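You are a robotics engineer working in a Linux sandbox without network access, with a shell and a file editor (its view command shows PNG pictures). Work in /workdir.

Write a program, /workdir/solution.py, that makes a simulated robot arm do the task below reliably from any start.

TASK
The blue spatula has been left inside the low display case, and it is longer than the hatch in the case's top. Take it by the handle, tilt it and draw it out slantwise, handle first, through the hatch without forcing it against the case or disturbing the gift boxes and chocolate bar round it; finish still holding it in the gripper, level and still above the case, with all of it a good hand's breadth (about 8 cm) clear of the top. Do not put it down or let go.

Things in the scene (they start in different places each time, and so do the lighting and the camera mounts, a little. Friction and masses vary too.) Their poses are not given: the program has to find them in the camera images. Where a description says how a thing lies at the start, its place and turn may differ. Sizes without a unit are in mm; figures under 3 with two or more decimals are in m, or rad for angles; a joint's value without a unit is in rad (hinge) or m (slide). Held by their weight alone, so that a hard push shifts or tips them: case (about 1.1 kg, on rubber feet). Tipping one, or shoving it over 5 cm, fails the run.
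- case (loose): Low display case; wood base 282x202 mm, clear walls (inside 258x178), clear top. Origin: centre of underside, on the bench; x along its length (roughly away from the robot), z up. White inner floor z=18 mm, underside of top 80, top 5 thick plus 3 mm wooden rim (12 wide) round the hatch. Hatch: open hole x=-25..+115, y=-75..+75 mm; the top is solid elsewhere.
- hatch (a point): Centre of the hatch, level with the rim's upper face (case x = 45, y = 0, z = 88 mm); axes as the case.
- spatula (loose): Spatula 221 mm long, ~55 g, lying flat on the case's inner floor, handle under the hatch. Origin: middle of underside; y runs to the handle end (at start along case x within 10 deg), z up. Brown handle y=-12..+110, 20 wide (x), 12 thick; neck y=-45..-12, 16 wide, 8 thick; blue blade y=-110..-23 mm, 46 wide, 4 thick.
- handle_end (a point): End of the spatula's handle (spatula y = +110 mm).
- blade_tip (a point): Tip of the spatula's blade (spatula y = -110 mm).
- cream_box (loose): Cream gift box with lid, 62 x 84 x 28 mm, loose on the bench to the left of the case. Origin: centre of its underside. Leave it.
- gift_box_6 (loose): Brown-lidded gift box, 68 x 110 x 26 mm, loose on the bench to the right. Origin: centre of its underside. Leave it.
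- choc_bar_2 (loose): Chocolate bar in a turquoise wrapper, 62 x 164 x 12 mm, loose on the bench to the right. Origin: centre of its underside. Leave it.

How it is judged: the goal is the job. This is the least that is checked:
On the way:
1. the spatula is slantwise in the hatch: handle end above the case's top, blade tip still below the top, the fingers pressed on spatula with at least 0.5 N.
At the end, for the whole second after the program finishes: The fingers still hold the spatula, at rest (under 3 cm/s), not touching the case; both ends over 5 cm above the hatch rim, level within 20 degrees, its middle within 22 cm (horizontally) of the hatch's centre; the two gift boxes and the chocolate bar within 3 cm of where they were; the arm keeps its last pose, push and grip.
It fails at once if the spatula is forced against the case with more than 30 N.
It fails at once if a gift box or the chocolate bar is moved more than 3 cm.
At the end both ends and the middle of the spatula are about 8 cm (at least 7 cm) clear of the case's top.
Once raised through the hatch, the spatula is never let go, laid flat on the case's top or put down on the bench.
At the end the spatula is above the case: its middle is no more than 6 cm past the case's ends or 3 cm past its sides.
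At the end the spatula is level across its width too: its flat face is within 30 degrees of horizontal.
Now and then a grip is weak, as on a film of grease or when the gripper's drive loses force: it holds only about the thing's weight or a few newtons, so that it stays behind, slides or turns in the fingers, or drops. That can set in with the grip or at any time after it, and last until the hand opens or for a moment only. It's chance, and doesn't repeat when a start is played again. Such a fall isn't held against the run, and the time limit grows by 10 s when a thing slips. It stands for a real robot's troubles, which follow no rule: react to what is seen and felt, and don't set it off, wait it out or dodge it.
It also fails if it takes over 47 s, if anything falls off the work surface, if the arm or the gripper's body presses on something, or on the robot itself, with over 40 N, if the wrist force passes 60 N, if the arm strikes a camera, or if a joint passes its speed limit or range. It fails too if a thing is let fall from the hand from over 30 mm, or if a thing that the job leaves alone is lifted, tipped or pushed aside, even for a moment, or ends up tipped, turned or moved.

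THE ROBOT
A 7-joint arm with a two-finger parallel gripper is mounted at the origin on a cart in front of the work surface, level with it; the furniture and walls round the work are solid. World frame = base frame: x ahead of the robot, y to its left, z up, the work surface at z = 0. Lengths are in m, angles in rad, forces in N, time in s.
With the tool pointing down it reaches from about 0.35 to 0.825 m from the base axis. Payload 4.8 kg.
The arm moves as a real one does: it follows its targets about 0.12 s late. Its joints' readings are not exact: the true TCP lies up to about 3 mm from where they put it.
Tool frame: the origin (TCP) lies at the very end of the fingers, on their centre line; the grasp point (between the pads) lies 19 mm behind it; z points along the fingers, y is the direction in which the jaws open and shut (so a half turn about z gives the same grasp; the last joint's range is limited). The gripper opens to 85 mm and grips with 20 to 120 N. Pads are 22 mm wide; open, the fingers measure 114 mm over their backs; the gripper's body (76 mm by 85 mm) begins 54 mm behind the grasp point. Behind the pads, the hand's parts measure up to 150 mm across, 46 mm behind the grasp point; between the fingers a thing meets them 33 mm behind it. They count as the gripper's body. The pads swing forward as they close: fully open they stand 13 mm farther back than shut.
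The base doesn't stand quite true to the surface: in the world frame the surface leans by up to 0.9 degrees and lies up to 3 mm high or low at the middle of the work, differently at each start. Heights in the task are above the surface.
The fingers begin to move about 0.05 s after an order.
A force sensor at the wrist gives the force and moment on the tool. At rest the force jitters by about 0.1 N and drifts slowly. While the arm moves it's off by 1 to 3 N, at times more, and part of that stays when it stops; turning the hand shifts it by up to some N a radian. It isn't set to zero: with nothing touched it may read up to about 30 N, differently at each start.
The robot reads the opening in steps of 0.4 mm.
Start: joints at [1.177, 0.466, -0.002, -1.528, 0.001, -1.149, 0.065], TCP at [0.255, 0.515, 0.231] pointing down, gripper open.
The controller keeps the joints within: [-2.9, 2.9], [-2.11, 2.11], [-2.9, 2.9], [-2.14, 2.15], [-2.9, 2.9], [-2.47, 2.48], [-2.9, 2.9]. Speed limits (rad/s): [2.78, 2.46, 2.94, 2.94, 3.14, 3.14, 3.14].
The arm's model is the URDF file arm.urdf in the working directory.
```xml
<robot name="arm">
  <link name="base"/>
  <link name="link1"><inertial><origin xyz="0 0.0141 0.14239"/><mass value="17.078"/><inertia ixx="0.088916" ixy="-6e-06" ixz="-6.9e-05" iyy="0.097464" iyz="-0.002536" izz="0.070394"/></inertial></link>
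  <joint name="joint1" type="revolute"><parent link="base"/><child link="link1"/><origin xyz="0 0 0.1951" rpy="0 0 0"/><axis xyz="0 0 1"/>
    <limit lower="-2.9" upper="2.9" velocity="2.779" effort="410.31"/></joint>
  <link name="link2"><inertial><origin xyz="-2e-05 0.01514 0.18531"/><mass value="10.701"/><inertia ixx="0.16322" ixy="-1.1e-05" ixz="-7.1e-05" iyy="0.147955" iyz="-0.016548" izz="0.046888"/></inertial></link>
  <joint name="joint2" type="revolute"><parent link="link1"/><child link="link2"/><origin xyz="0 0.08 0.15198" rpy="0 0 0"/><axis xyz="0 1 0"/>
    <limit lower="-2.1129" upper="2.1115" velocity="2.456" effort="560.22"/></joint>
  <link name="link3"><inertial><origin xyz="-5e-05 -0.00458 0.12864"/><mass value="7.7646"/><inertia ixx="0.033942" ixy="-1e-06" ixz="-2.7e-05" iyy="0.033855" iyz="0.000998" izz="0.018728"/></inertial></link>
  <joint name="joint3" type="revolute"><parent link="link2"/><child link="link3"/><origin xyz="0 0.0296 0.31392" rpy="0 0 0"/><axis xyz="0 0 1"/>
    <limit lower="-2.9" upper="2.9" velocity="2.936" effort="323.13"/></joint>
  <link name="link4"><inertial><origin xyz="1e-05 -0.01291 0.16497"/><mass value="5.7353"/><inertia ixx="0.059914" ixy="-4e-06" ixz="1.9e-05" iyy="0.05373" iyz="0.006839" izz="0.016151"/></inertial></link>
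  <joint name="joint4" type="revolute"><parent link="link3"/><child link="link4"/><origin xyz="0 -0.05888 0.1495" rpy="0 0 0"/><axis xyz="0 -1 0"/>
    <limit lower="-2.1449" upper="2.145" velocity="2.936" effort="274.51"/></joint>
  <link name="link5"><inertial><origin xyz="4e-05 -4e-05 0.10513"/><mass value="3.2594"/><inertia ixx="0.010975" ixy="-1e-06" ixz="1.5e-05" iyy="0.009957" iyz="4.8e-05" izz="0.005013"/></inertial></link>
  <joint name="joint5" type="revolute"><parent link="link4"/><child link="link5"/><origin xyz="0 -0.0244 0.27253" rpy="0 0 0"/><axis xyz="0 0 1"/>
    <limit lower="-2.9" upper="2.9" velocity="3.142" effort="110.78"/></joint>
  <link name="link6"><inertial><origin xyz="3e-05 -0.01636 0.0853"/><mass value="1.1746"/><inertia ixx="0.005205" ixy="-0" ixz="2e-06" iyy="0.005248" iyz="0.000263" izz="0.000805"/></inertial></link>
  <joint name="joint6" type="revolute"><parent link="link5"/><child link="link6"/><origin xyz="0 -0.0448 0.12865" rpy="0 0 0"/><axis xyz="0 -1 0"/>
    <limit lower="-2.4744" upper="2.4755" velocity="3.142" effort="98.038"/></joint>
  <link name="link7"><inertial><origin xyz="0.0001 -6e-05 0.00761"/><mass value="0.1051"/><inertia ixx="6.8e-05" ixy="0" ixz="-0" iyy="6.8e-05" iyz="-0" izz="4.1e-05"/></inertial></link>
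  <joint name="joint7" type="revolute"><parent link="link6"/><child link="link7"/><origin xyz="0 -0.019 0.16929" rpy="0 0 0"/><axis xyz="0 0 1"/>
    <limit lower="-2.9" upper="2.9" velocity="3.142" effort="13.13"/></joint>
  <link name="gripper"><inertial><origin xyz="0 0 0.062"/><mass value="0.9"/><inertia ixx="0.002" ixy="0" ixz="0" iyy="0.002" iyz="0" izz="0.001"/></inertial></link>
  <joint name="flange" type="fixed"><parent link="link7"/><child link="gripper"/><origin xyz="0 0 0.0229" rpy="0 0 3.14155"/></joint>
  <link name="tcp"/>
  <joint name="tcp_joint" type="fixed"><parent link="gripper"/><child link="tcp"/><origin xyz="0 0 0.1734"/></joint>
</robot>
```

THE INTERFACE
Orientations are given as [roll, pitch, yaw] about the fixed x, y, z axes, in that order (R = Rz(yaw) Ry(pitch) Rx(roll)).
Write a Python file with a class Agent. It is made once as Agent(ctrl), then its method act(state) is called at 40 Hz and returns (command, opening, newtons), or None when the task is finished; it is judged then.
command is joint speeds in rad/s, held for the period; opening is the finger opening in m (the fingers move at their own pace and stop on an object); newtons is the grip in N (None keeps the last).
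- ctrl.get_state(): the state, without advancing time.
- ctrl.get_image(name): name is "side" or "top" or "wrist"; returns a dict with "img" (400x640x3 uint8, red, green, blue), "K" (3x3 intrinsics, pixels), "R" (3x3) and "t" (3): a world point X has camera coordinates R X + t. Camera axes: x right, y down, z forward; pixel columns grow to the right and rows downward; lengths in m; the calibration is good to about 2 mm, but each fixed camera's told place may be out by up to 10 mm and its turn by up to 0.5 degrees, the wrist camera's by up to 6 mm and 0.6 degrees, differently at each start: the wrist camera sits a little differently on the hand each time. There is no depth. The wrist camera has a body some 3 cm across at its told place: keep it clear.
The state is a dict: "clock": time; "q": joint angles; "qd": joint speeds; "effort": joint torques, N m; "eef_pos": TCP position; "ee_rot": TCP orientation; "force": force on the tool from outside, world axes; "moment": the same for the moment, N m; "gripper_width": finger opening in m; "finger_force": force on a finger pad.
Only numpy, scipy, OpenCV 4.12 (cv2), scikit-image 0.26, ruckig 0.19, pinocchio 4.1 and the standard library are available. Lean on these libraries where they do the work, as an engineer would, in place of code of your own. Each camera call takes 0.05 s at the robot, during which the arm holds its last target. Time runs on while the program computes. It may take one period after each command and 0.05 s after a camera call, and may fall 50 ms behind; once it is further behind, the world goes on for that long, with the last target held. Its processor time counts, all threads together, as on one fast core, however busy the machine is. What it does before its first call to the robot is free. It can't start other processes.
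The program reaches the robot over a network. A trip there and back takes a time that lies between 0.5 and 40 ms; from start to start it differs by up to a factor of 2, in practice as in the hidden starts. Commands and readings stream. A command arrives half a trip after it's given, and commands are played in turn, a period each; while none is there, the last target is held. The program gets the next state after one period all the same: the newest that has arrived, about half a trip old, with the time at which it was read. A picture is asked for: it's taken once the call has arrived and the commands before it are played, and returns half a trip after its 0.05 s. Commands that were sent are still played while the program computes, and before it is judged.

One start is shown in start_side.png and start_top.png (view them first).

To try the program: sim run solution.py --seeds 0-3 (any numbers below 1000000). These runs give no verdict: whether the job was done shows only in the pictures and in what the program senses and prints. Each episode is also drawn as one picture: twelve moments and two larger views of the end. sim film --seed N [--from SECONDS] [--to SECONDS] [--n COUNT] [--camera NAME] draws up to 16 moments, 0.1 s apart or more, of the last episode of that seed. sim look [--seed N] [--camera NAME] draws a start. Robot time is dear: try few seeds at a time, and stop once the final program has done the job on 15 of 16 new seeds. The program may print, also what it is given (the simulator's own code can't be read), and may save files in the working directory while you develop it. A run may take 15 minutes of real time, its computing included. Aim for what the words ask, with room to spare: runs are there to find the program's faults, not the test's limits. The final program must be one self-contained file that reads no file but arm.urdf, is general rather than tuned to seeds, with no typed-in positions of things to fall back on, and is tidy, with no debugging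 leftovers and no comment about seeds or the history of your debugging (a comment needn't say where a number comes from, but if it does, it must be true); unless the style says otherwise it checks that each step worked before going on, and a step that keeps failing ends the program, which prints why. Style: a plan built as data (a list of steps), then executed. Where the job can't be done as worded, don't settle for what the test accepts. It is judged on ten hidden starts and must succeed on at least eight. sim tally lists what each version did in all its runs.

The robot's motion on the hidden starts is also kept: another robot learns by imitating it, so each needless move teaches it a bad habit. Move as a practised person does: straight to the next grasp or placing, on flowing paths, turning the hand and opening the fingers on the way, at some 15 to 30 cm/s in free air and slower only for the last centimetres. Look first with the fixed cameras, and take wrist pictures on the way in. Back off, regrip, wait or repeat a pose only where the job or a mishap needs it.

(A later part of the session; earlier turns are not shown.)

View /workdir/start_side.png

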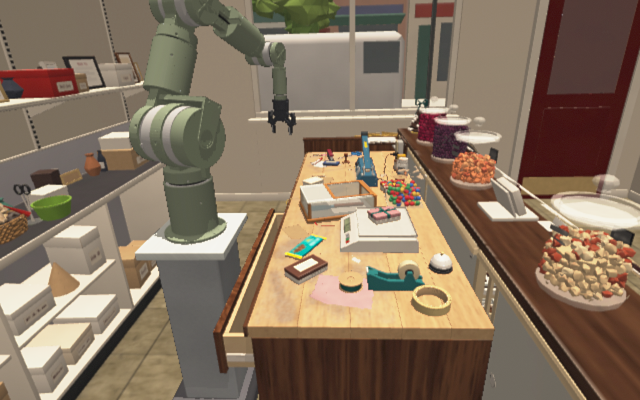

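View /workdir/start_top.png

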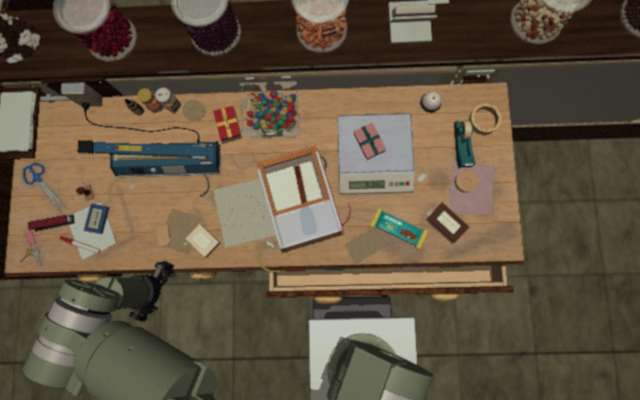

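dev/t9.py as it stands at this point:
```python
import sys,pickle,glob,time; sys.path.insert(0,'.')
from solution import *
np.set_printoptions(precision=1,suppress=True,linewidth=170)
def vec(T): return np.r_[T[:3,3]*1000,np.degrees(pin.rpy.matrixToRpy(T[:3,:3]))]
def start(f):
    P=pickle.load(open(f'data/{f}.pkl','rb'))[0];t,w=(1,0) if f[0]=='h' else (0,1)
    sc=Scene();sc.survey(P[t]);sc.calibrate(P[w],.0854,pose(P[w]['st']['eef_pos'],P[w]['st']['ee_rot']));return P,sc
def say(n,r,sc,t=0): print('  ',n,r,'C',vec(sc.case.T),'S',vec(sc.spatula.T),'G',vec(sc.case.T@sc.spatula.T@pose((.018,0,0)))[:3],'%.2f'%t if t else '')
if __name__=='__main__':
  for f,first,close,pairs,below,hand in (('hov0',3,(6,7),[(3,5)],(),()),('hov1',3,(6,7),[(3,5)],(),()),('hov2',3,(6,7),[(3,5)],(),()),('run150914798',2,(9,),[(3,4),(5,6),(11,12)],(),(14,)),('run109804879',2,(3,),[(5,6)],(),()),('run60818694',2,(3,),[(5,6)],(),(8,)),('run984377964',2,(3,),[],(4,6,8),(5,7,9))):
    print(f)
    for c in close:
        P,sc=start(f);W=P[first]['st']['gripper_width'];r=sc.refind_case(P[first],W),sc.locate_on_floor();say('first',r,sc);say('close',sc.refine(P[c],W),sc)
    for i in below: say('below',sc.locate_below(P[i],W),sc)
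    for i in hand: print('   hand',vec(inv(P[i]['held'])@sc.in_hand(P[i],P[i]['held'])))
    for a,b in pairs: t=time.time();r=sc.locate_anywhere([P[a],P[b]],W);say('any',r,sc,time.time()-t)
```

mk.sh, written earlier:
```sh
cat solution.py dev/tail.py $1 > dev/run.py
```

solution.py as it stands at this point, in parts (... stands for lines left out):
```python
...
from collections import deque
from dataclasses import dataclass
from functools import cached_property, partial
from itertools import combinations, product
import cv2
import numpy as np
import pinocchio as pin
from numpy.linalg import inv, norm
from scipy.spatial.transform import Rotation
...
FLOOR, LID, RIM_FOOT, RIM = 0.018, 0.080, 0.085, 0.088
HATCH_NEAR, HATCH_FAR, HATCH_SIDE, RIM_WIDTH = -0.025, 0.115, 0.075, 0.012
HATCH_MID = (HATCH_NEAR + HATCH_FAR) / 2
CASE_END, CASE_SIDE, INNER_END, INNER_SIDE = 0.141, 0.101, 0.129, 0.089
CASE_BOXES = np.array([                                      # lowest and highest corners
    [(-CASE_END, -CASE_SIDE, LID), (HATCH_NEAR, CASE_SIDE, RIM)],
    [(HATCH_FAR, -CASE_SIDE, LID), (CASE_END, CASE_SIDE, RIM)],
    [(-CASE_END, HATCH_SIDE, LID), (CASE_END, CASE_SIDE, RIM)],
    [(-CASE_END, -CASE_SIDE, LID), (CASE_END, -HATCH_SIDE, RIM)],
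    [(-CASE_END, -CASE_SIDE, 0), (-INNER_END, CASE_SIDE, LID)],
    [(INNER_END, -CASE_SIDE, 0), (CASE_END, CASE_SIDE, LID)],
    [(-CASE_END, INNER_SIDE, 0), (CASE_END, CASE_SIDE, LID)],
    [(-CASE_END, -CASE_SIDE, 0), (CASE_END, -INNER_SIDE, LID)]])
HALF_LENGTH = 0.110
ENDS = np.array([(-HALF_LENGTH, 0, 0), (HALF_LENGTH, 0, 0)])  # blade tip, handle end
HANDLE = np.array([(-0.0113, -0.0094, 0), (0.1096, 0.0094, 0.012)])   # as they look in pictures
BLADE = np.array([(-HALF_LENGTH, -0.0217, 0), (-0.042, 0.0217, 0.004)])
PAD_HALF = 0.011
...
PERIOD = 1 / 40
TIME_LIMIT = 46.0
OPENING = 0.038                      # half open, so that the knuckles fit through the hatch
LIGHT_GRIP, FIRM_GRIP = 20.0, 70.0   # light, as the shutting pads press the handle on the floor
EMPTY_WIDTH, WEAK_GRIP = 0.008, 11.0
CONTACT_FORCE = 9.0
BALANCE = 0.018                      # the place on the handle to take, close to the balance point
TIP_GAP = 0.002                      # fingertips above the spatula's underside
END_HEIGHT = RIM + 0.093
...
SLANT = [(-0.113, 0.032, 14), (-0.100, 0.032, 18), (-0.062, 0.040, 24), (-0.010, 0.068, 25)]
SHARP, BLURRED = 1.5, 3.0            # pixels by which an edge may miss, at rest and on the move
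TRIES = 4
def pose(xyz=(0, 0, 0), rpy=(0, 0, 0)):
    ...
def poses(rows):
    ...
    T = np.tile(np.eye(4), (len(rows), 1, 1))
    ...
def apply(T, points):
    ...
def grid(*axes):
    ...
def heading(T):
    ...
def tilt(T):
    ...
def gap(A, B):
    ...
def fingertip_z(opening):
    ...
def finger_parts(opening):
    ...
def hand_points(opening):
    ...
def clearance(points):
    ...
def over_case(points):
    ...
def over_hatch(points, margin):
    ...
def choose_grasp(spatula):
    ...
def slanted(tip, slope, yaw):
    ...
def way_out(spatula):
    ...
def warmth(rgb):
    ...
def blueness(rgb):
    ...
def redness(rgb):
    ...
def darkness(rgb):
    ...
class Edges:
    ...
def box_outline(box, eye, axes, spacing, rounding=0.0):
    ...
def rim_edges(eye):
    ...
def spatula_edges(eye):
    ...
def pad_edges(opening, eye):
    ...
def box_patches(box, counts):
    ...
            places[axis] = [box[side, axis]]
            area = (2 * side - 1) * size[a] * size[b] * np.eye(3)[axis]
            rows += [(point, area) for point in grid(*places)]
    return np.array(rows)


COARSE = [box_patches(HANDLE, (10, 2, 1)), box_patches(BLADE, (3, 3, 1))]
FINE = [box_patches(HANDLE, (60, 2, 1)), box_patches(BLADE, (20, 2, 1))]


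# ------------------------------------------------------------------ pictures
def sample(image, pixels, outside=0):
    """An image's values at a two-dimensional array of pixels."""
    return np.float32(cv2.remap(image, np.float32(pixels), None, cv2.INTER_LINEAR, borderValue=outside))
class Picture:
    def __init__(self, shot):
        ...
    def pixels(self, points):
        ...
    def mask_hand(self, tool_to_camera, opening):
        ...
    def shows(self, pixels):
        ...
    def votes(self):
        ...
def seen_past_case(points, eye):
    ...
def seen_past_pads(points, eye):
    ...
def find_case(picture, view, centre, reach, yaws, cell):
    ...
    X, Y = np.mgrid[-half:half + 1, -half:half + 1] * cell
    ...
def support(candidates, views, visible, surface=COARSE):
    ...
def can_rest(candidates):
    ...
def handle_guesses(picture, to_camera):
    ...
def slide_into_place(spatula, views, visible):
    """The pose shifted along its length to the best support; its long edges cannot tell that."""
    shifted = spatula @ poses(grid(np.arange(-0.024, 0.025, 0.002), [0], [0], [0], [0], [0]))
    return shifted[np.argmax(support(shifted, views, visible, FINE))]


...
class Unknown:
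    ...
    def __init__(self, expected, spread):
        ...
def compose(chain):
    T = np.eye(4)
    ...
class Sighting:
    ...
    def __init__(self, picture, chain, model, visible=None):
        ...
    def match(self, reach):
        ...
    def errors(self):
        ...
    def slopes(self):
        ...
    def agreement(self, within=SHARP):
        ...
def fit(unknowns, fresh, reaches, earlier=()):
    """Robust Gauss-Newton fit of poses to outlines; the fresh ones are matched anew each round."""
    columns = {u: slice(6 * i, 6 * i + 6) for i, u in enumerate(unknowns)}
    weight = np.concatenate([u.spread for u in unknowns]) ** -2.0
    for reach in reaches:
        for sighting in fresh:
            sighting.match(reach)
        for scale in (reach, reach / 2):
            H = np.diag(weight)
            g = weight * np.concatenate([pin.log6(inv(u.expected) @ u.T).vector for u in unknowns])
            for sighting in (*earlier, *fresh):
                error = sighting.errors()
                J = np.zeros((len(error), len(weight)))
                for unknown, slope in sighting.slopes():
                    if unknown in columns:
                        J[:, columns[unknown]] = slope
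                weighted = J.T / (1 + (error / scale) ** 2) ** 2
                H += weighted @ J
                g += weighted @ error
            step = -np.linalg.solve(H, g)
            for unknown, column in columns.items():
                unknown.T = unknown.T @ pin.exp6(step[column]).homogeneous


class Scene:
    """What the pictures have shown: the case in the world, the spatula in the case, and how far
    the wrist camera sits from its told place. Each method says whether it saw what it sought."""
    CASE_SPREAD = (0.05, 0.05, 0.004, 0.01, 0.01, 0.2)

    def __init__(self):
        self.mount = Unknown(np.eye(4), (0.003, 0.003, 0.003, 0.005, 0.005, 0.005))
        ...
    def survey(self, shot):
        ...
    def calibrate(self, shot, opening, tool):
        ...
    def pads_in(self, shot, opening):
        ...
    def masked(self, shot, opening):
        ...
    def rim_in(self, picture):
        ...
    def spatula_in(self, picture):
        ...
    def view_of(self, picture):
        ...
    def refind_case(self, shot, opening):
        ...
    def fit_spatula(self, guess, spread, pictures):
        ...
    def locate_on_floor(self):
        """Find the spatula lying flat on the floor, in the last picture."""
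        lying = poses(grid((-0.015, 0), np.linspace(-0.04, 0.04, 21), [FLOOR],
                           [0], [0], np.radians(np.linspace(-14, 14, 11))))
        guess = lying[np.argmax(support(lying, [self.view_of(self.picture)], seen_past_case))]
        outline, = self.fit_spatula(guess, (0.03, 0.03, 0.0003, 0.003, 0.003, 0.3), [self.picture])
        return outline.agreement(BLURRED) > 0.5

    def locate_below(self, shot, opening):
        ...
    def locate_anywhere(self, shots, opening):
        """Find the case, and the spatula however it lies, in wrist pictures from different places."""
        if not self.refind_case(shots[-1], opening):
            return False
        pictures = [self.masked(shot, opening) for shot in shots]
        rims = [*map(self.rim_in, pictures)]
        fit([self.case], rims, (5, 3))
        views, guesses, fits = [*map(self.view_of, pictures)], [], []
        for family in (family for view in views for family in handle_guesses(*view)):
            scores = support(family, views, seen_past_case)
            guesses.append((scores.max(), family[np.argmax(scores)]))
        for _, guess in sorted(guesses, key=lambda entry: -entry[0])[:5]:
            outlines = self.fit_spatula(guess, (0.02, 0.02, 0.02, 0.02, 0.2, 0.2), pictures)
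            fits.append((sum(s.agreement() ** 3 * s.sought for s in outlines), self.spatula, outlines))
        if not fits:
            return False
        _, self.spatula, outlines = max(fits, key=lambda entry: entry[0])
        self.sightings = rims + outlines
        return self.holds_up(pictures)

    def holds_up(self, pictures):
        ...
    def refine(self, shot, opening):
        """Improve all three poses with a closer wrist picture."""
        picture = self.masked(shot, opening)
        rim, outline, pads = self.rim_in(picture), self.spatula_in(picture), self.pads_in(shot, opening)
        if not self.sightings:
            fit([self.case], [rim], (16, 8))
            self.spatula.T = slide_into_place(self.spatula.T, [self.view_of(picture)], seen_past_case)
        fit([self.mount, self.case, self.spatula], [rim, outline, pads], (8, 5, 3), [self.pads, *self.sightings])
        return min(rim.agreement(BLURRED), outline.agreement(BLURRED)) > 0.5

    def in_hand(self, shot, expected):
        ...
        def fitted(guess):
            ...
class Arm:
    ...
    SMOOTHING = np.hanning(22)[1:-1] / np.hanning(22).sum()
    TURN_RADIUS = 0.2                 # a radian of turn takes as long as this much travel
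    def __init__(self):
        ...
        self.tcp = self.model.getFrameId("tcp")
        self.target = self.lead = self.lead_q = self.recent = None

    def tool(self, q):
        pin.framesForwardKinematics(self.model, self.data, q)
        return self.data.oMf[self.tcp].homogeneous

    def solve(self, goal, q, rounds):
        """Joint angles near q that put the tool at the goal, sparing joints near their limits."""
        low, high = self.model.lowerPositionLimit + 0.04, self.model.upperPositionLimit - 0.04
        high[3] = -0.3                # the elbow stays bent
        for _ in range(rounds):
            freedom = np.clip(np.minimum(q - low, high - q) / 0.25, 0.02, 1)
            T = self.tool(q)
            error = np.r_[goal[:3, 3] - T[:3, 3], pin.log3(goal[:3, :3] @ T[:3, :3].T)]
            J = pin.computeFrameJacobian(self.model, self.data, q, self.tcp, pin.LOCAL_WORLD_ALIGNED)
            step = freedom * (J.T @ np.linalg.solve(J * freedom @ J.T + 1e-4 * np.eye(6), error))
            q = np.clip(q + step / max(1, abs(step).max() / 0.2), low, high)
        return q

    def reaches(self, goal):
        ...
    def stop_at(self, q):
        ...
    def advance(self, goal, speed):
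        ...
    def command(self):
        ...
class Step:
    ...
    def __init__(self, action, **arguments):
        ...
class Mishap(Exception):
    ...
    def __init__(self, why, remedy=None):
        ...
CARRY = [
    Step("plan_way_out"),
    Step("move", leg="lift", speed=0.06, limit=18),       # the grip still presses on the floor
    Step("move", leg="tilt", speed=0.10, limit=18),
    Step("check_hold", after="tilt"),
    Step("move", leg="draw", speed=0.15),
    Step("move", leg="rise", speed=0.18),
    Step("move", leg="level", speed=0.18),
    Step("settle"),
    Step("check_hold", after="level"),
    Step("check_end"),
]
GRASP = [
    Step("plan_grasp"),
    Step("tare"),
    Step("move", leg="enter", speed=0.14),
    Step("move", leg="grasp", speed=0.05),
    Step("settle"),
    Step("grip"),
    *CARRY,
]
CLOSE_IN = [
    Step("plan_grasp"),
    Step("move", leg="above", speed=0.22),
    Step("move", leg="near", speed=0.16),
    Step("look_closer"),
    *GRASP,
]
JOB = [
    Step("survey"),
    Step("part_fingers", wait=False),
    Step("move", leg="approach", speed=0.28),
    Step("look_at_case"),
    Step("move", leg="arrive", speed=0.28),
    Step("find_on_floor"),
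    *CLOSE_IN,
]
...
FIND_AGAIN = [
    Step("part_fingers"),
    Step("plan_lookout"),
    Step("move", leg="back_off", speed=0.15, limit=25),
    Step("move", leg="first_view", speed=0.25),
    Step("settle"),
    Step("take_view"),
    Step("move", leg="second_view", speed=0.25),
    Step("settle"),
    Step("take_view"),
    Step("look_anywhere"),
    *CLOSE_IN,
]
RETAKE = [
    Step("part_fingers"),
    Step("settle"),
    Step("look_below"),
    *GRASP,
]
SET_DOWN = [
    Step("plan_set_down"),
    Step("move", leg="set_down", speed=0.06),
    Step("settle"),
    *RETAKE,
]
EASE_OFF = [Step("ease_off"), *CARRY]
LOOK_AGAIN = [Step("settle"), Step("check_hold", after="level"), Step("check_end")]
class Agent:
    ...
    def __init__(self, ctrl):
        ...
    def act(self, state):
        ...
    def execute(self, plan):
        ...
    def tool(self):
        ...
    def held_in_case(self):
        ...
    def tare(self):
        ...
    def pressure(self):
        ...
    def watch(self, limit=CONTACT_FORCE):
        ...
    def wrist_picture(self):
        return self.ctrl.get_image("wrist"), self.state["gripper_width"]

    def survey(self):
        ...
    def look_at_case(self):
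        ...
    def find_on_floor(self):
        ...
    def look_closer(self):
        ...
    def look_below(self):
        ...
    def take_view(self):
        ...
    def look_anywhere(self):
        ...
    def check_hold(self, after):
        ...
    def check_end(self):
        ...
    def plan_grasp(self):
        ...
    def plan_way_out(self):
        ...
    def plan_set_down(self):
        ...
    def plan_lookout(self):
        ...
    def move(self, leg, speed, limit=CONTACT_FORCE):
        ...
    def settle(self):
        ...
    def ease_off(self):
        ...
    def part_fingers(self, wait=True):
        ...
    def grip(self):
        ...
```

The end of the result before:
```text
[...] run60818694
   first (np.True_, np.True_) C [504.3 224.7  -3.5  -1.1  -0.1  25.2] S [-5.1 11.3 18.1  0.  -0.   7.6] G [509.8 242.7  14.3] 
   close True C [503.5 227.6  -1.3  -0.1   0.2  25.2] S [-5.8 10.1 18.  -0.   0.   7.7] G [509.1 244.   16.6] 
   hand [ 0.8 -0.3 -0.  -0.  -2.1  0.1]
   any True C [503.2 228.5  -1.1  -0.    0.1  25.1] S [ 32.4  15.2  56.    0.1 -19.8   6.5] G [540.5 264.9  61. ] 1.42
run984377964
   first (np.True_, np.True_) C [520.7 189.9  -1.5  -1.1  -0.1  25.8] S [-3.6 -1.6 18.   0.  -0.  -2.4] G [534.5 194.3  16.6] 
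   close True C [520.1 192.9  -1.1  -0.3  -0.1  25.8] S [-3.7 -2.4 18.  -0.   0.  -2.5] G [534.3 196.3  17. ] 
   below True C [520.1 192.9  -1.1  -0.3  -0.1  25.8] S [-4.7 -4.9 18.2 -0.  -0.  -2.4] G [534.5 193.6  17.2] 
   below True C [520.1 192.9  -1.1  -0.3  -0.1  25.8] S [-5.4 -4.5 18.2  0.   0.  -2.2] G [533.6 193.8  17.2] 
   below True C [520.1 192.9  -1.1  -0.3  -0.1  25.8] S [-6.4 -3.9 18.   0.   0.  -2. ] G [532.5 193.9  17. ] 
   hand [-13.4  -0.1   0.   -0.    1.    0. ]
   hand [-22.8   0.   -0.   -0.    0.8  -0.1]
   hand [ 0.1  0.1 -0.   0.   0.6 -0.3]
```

```bash
cd /workdir; python3 - <<'E'
s=open('solution.py').read()
def rep(a,b):
    global s
    assert s.count(a)==1,(s.count(a),a)
    s=s.replace(a,b)
rep("FINE = [box_patches(HANDLE, (60, 2, 1)), box_patches(BLADE, (20, 2, 1))]","FINE = [box_patches(HANDLE, (60, 2, 1))]")
rep('''            self.spatula.T = slide_into_place(self.spatula.T, [self.view_of(picture)], seen_past_case)
''','')
rep('''    shifted = spatula @ poses(grid(np.arange(-0.024, 0.025, 0.002), [0], [0], [0], [0], [0]))
    return shifted[np.argmax(support(shifted, views, visible, FINE))]
''','''    shifts = np.arange(-0.024, 0.025, 0.002)
    shifted = spatula @ poses(grid(shifts, [0], [0], [0], [0], [0]))
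    return shifted[np.argmax(support(shifted, views, visible, FINE) * (1 - abs(shifts)))]
''')
rep('''    CASE_SPREAD = (0.05, 0.05, 0.004, 0.01, 0.01, 0.2)
''','''    CASE_SPREAD = (0.05, 0.05, 0.004, 0.01, 0.01, 0.2)
    LYING_SPREAD = (0.03, 0.03, 0.0003, 0.003, 0.003, 0.3)
    LOOSE_SPREAD = (0.02, 0.02, 0.02, 0.02, 0.2, 0.2)
''')
rep("guess, (0.03, 0.03, 0.0003, 0.003, 0.003, 0.3), [","guess, self.LYING_SPREAD, [")
rep("guess, (0.02, 0.02, 0.02, 0.02, 0.2, 0.2), pictures","guess, self.LOOSE_SPREAD, pictures")
rep('''        self.sightings = rims + outlines
''','''        flat = pose((*self.spatula.T[:2, 3], FLOOR), (0, 0, heading(self.spatula.T)))
        if abs(apply(self.spatula.T, ENDS)[:, 2] - FLOOR).max() < 0.006:
            outlines = self.fit_spatula(flat, self.LYING_SPREAD, pictures)
        self.sightings = rims + outlines
''')
rep('''        return self.ctrl.get_image("wrist"), self.state["gripper_width"]
''','''        """A wrist picture, placed where the moving camera was while exposing it, and the opening."""
        shot = self.ctrl.get_image("wrist")
        travel = self.arm.velocity(self.state["q"], self.state["qd"]) * EXPOSURE_LAG
        return {**shot, "t": shot["t"] + shot["R"] @ travel}, self.state["gripper_width"]
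''')
rep('''    def solve(self, goal''','''    def jacobian(self, q):
        return pin.computeFrameJacobian(self.model, self.data, q, self.tcp, pin.LOCAL_WORLD_ALIGNED)

    def velocity(self, q, qd):
        return self.jacobian(np.array(q))[:3] @ qd

    def solve(self, goal''')
rep("J = pin.computeFrameJacobian(self.model, self.data, q, self.tcp, pin.LOCAL_WORLD_ALIGNED)","J = self.jacobian(q)")
rep("TRIES = 4\n","EXPOSURE_LAG = 0.005                 # a picture shows the scene about this long before its told pose\nTRIES = 4\n")
open('solution.py','w').write(s)
E
OMP_NUM_THREADS=1 python3 dev/t9.py | cut -c1-140 | grep -v first; sh dev/mk.sh; sim run dev/run.py --seeds 11-14
```

```text
hov0
   close True C [526.9 199.6  -0.3   0.2   0.4  32.2] S [-10.   -1.6  18.1   0.    0.   -1.7] G [535.  202.1  17.7] 
   close True C [526.6 200.   -0.6   0.3   0.5  32.2] S [-9.8 -1.7 18.1  0.   0.  -1.7] G [534.9 202.4  17.4] 
   any True C [527.1 199.   -0.1  -0.1   0.4  32.2] S [-9.6 -1.4 18.3  0.  -0.1 -1.7] G [535.3 201.9  18.1] 1.29
hov1
   close True C [533.2 240.4   3.4   0.1  -0.    9.4] S [-3.2 11.9 18.  -0.  -0.   2.5] G [545.7 255.3  21.4] 
   close True C [533.  240.5   3.5   0.2   0.1   9.3] S [-3.  11.6 18.  -0.  -0.   2.7] G [545.9 255.2  21.5] 
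   any True C [532.3 240.5   3.3   0.6   0.3   9.2] S [-2.2 11.7 18.2 -0.  -0.1  2.6] G [546.1 255.2  21.6] 1.23
hov2
   close True C [494.1 214.   -0.2   0.   -0.1  -2.3] S [-6.7  5.3 18.   0.   0.  -8.1] G [505.3 216.3  17.8] 
   close True C [493.5 214.8   1.    0.3   0.4  -2.4] S [-5.7  5.  18.   0.  -0.  -8.1] G [505.8 216.7  18.9] 
   any True C [495.  213.5   0.7   0.4  -0.4  -2.3] S [-6.4  5.4 18.5  0.  -0.1 -8.1] G [506.4 215.7  19.3] 1.38
run150914798
   close True C [474.2 310.5  -6.2  -0.1   0.1  -4.8] S [-11.1   9.4  18.    0.    0.   -6.8] G [481.5 317.2  11.7] 
   hand [-11.8  -0.3   0.   -0.    0.1   0.4]
   any True C [475.7 308.7  -3.6  -0.4  -0.5  -4.8] S [-11.    9.6  17.9   0.    0.   -6.7] G [483.1 315.7  14.3] 1.09
   any True C [475.8 308.7  -3.5  -0.4  -0.5  -4.8] S [-11.    9.7  17.9   0.    0.   -6.7] G [483.1 315.8  14.3] 1.00
   any True C [475.8 308.6  -3.4  -0.5  -0.5  -4.8] S [70.3 12.7 87.   0.1  0.1 -3.2] G [564.  313.7  84.3] 1.15
run109804879
   close True C [510.7 228.8   1.6   0.1  -0.1   6.9] S [-9.5  2.8 18.   0.   0.   3.3] G [518.6 233.5  19.6] 
   any True C [511.  228.7   2.5   0.2   0.2   7. ] S [-19.5   4.4  17.9  -0.    0.1   7.6] G [508.6 235.3  20.4] 1.49
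run60818694
   close True C [503.5 227.6  -1.3  -0.1   0.3  25.2] S [-5.8 10.1 18.  -0.   0.   7.7] G [509.1 244.1  16.6] 
   hand [ 0.8 -0.3 -0.  -0.  -2.1  0.1]
   any True C [503.2 228.5  -1.1  -0.    0.1  25.1] S [ 32.3  15.2  56.1   0.1 -19.8   6.5] G [540.5 264.9  61.1] 1.29
run984377964
   close True C [520.1 192.9  -1.1  -0.3  -0.1  25.8] S [-3.7 -2.4 18.  -0.   0.  -2.5] G [534.3 196.3  16.9] 
   below True C [520.1 192.9  -1.1  -0.3  -0.1  25.8] S [-4.8 -4.9 18.2  0.  -0.  -2.4] G [534.5 193.6  17.1] 
   below True C [520.1 192.9  -1.1  -0.3  -0.1  25.8] S [-5.5 -4.5 18.2  0.   0.  -2.2] G [533.6 193.8  17.2] 
   below True C [520.1 192.9  -1.1  -0.3  -0.1  25.8] S [-6.5 -3.9 18.   0.   0.  -2. ] G [532.4 193.8  16.9] 
   hand [-13.4  -0.1   0.   -0.    0.9   0. ]
   hand [-22.8   0.   -0.   -0.    0.8  -0.1]
   hand [ 0.   0.1 -0.   0.   0.7 -0.3]
seed 11: ran (7.73 s)
  peaks (forces smoothed over 0.04 s; joint_speed as a share of its limit): {'wrist_N': 8.88, 'joint_speed': 0.37}
  printed:
     1.36 locate_on_floor True M [1.5, 3.0, 1.9, -0.1, 0.1, 0.1] C [475.3, 307.2, -4.8, -0.3, 0.3, -5.4] S [-9.1, 8.9, 18.0, 0.0, 0.0, -9.0] [] 0.025
     1.93 refine True M [1.3, 3.1, 1.8, -0.0, 0.2, 0.1] C [474.8, 309.4, -5.3, -0.4, 0.1, -5.0] S [-10.3, 10.1, 18.0, 0.0, 0.0, -6.7] [] 0.028
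     4.10 in_hand [0.3, -0.1, -0.0, 0.0, -1.5, 0.1] ff 21 w 0.0184 0.012
     6.32 in_hand [0.2, 0.2, 0.0, -0.0, -0.6, -0.1] ff 21 w 0.0184 0.012
    6.3 s: done, the spatula is held level above the case
    tag 449603710 max pressure 9.1 grasp [18.0, 0.0, 2.0, 180.0, -0.0, 0.0]
seed 12: ran (7.84 s)
  peaks (forces smoothed over 0.04 s; joint_speed as a share of its limit): {'wrist_N': 9.73, 'joint_speed': 0.43}
  printed:
     1.60 locate_on_floor True M [-0.4, -1.9, -5.6, -0.0, -0.0, -0.0] C [511.0, 237.8, 0.2, -0.8, 0.2, 0.8] S [-7.9, -6.0, 18.1, -0.0, -0.1, -7.0] [] 0.027
     2.17 refine True M [-0.5, -1.6, -5.8, 0.1, 0.0, -0.0] C [512.5, 238.5, 1.2, -0.4, -0.4, 1.1] S [-8.3, -6.5, 18.1, -0.0, -0.0, -7.0] [] 0.032
     4.28 in_hand [0.3, -0.1, -0.0, 0.0, 1.1, 0.1] ff 21 w 0.0184 0.016
     6.44 in_hand [0.0, 0.1, -0.0, 0.1, -0.8, -0.1] ff 21 w 0.0184 0.012
    6.4 s: done, the spatula is held level above the case
    tag 450233364 max pressure 10.2 grasp [18.0, 0.0, 2.0, 180.0, -0.0, 0.0]
seed 13: ran (7.93 s)
  peaks (forces smoothed over 0.04 s; joint_speed as a share of its limit): {'wrist_N': 8.57, 'joint_speed': 0.43}
  printed:
     1.68 locate_on_floor True M [2.8, -0.1, -3.8, -0.0, 0.1, 0.0] C [536.0, 257.8, 0.2, -0.9, 0.4, 4.3] S [-10.7, 11.3, 18.1, 0.0, -0.1, -9.0] [] 0.026
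     2.23 refine True M [2.6, -0.0, -3.9, 0.0, 0.2, -0.0] C [536.6, 258.9, 1.2, -0.5, -0.0, 4.5] S [-11.3, 10.7, 18.0, -0.0, -0.0, -9.1] [] 0.032
     4.38 in_hand [-0.6, -0.1, 0.0, -0.1, 0.9, 0.1] ff 21 w 0.0184 0.016
     6.53 in_hand [0.1, -0.0, -0.0, -0.1, -0.8, 0.0] ff 21 w 0.0184 0.012
    6.5 s: done, the spatula is held level above the case
    tag 450164645 max pressure 9.1 grasp [18.0, 0.0, 2.0, 180.0, -0.0, 0.0]
seed 14: ran (7.79 s)
  peaks (forces smoothed over 0.04 s; joint_speed as a share of its limit): {'wrist_N': 9.47, 'joint_speed': 0.44}
  printed:
     1.60 locate_on_floor True M [1.4, 1.7, -1.8, -0.1, 0.0, -0.0] C [512.5, 218.5, -1.1, -0.8, -0.2, 28.5] S [-5.6, 1.8, 18.1, 0.0, -0.0, 3.9] [] 0.024
     2.17 refine True M [1.3, 1.9, -1.9, 0.0, 0.0, -0.1] C [512.7, 218.7, 0.0, -0.1, -0.2, 28.6] S [-5.9, 1.1, 18.1, -0.0, -0.0, 3.9] [] 0.028
     4.28 in_hand [0.1, -0.1, 0.0, 0.0, 0.2, 0.0] ff 21 w 0.0184 0.016
     6.39 in_hand [0.0, -0.2, -0.0, -0.0, 0.4, 0.2] ff 21 w 0.0184 0.012
    6.4 s: done, the spatula is held level above the case
    tag 450094610 max pressure 10.0 grasp [18.0, 0.0, 2.0, 180.0, -0.0, 0.0]
seed 11 drawn, picture: /workdir/pics/film_35_11.png
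seed 12 drawn, picture: /workdir/pics/film_35_12.png
seed 13 drawn, picture: /workdir/pics/film_35_13.png
seed 14 drawn, picture: /workdir/pics/film_35_14.png
4 run
```

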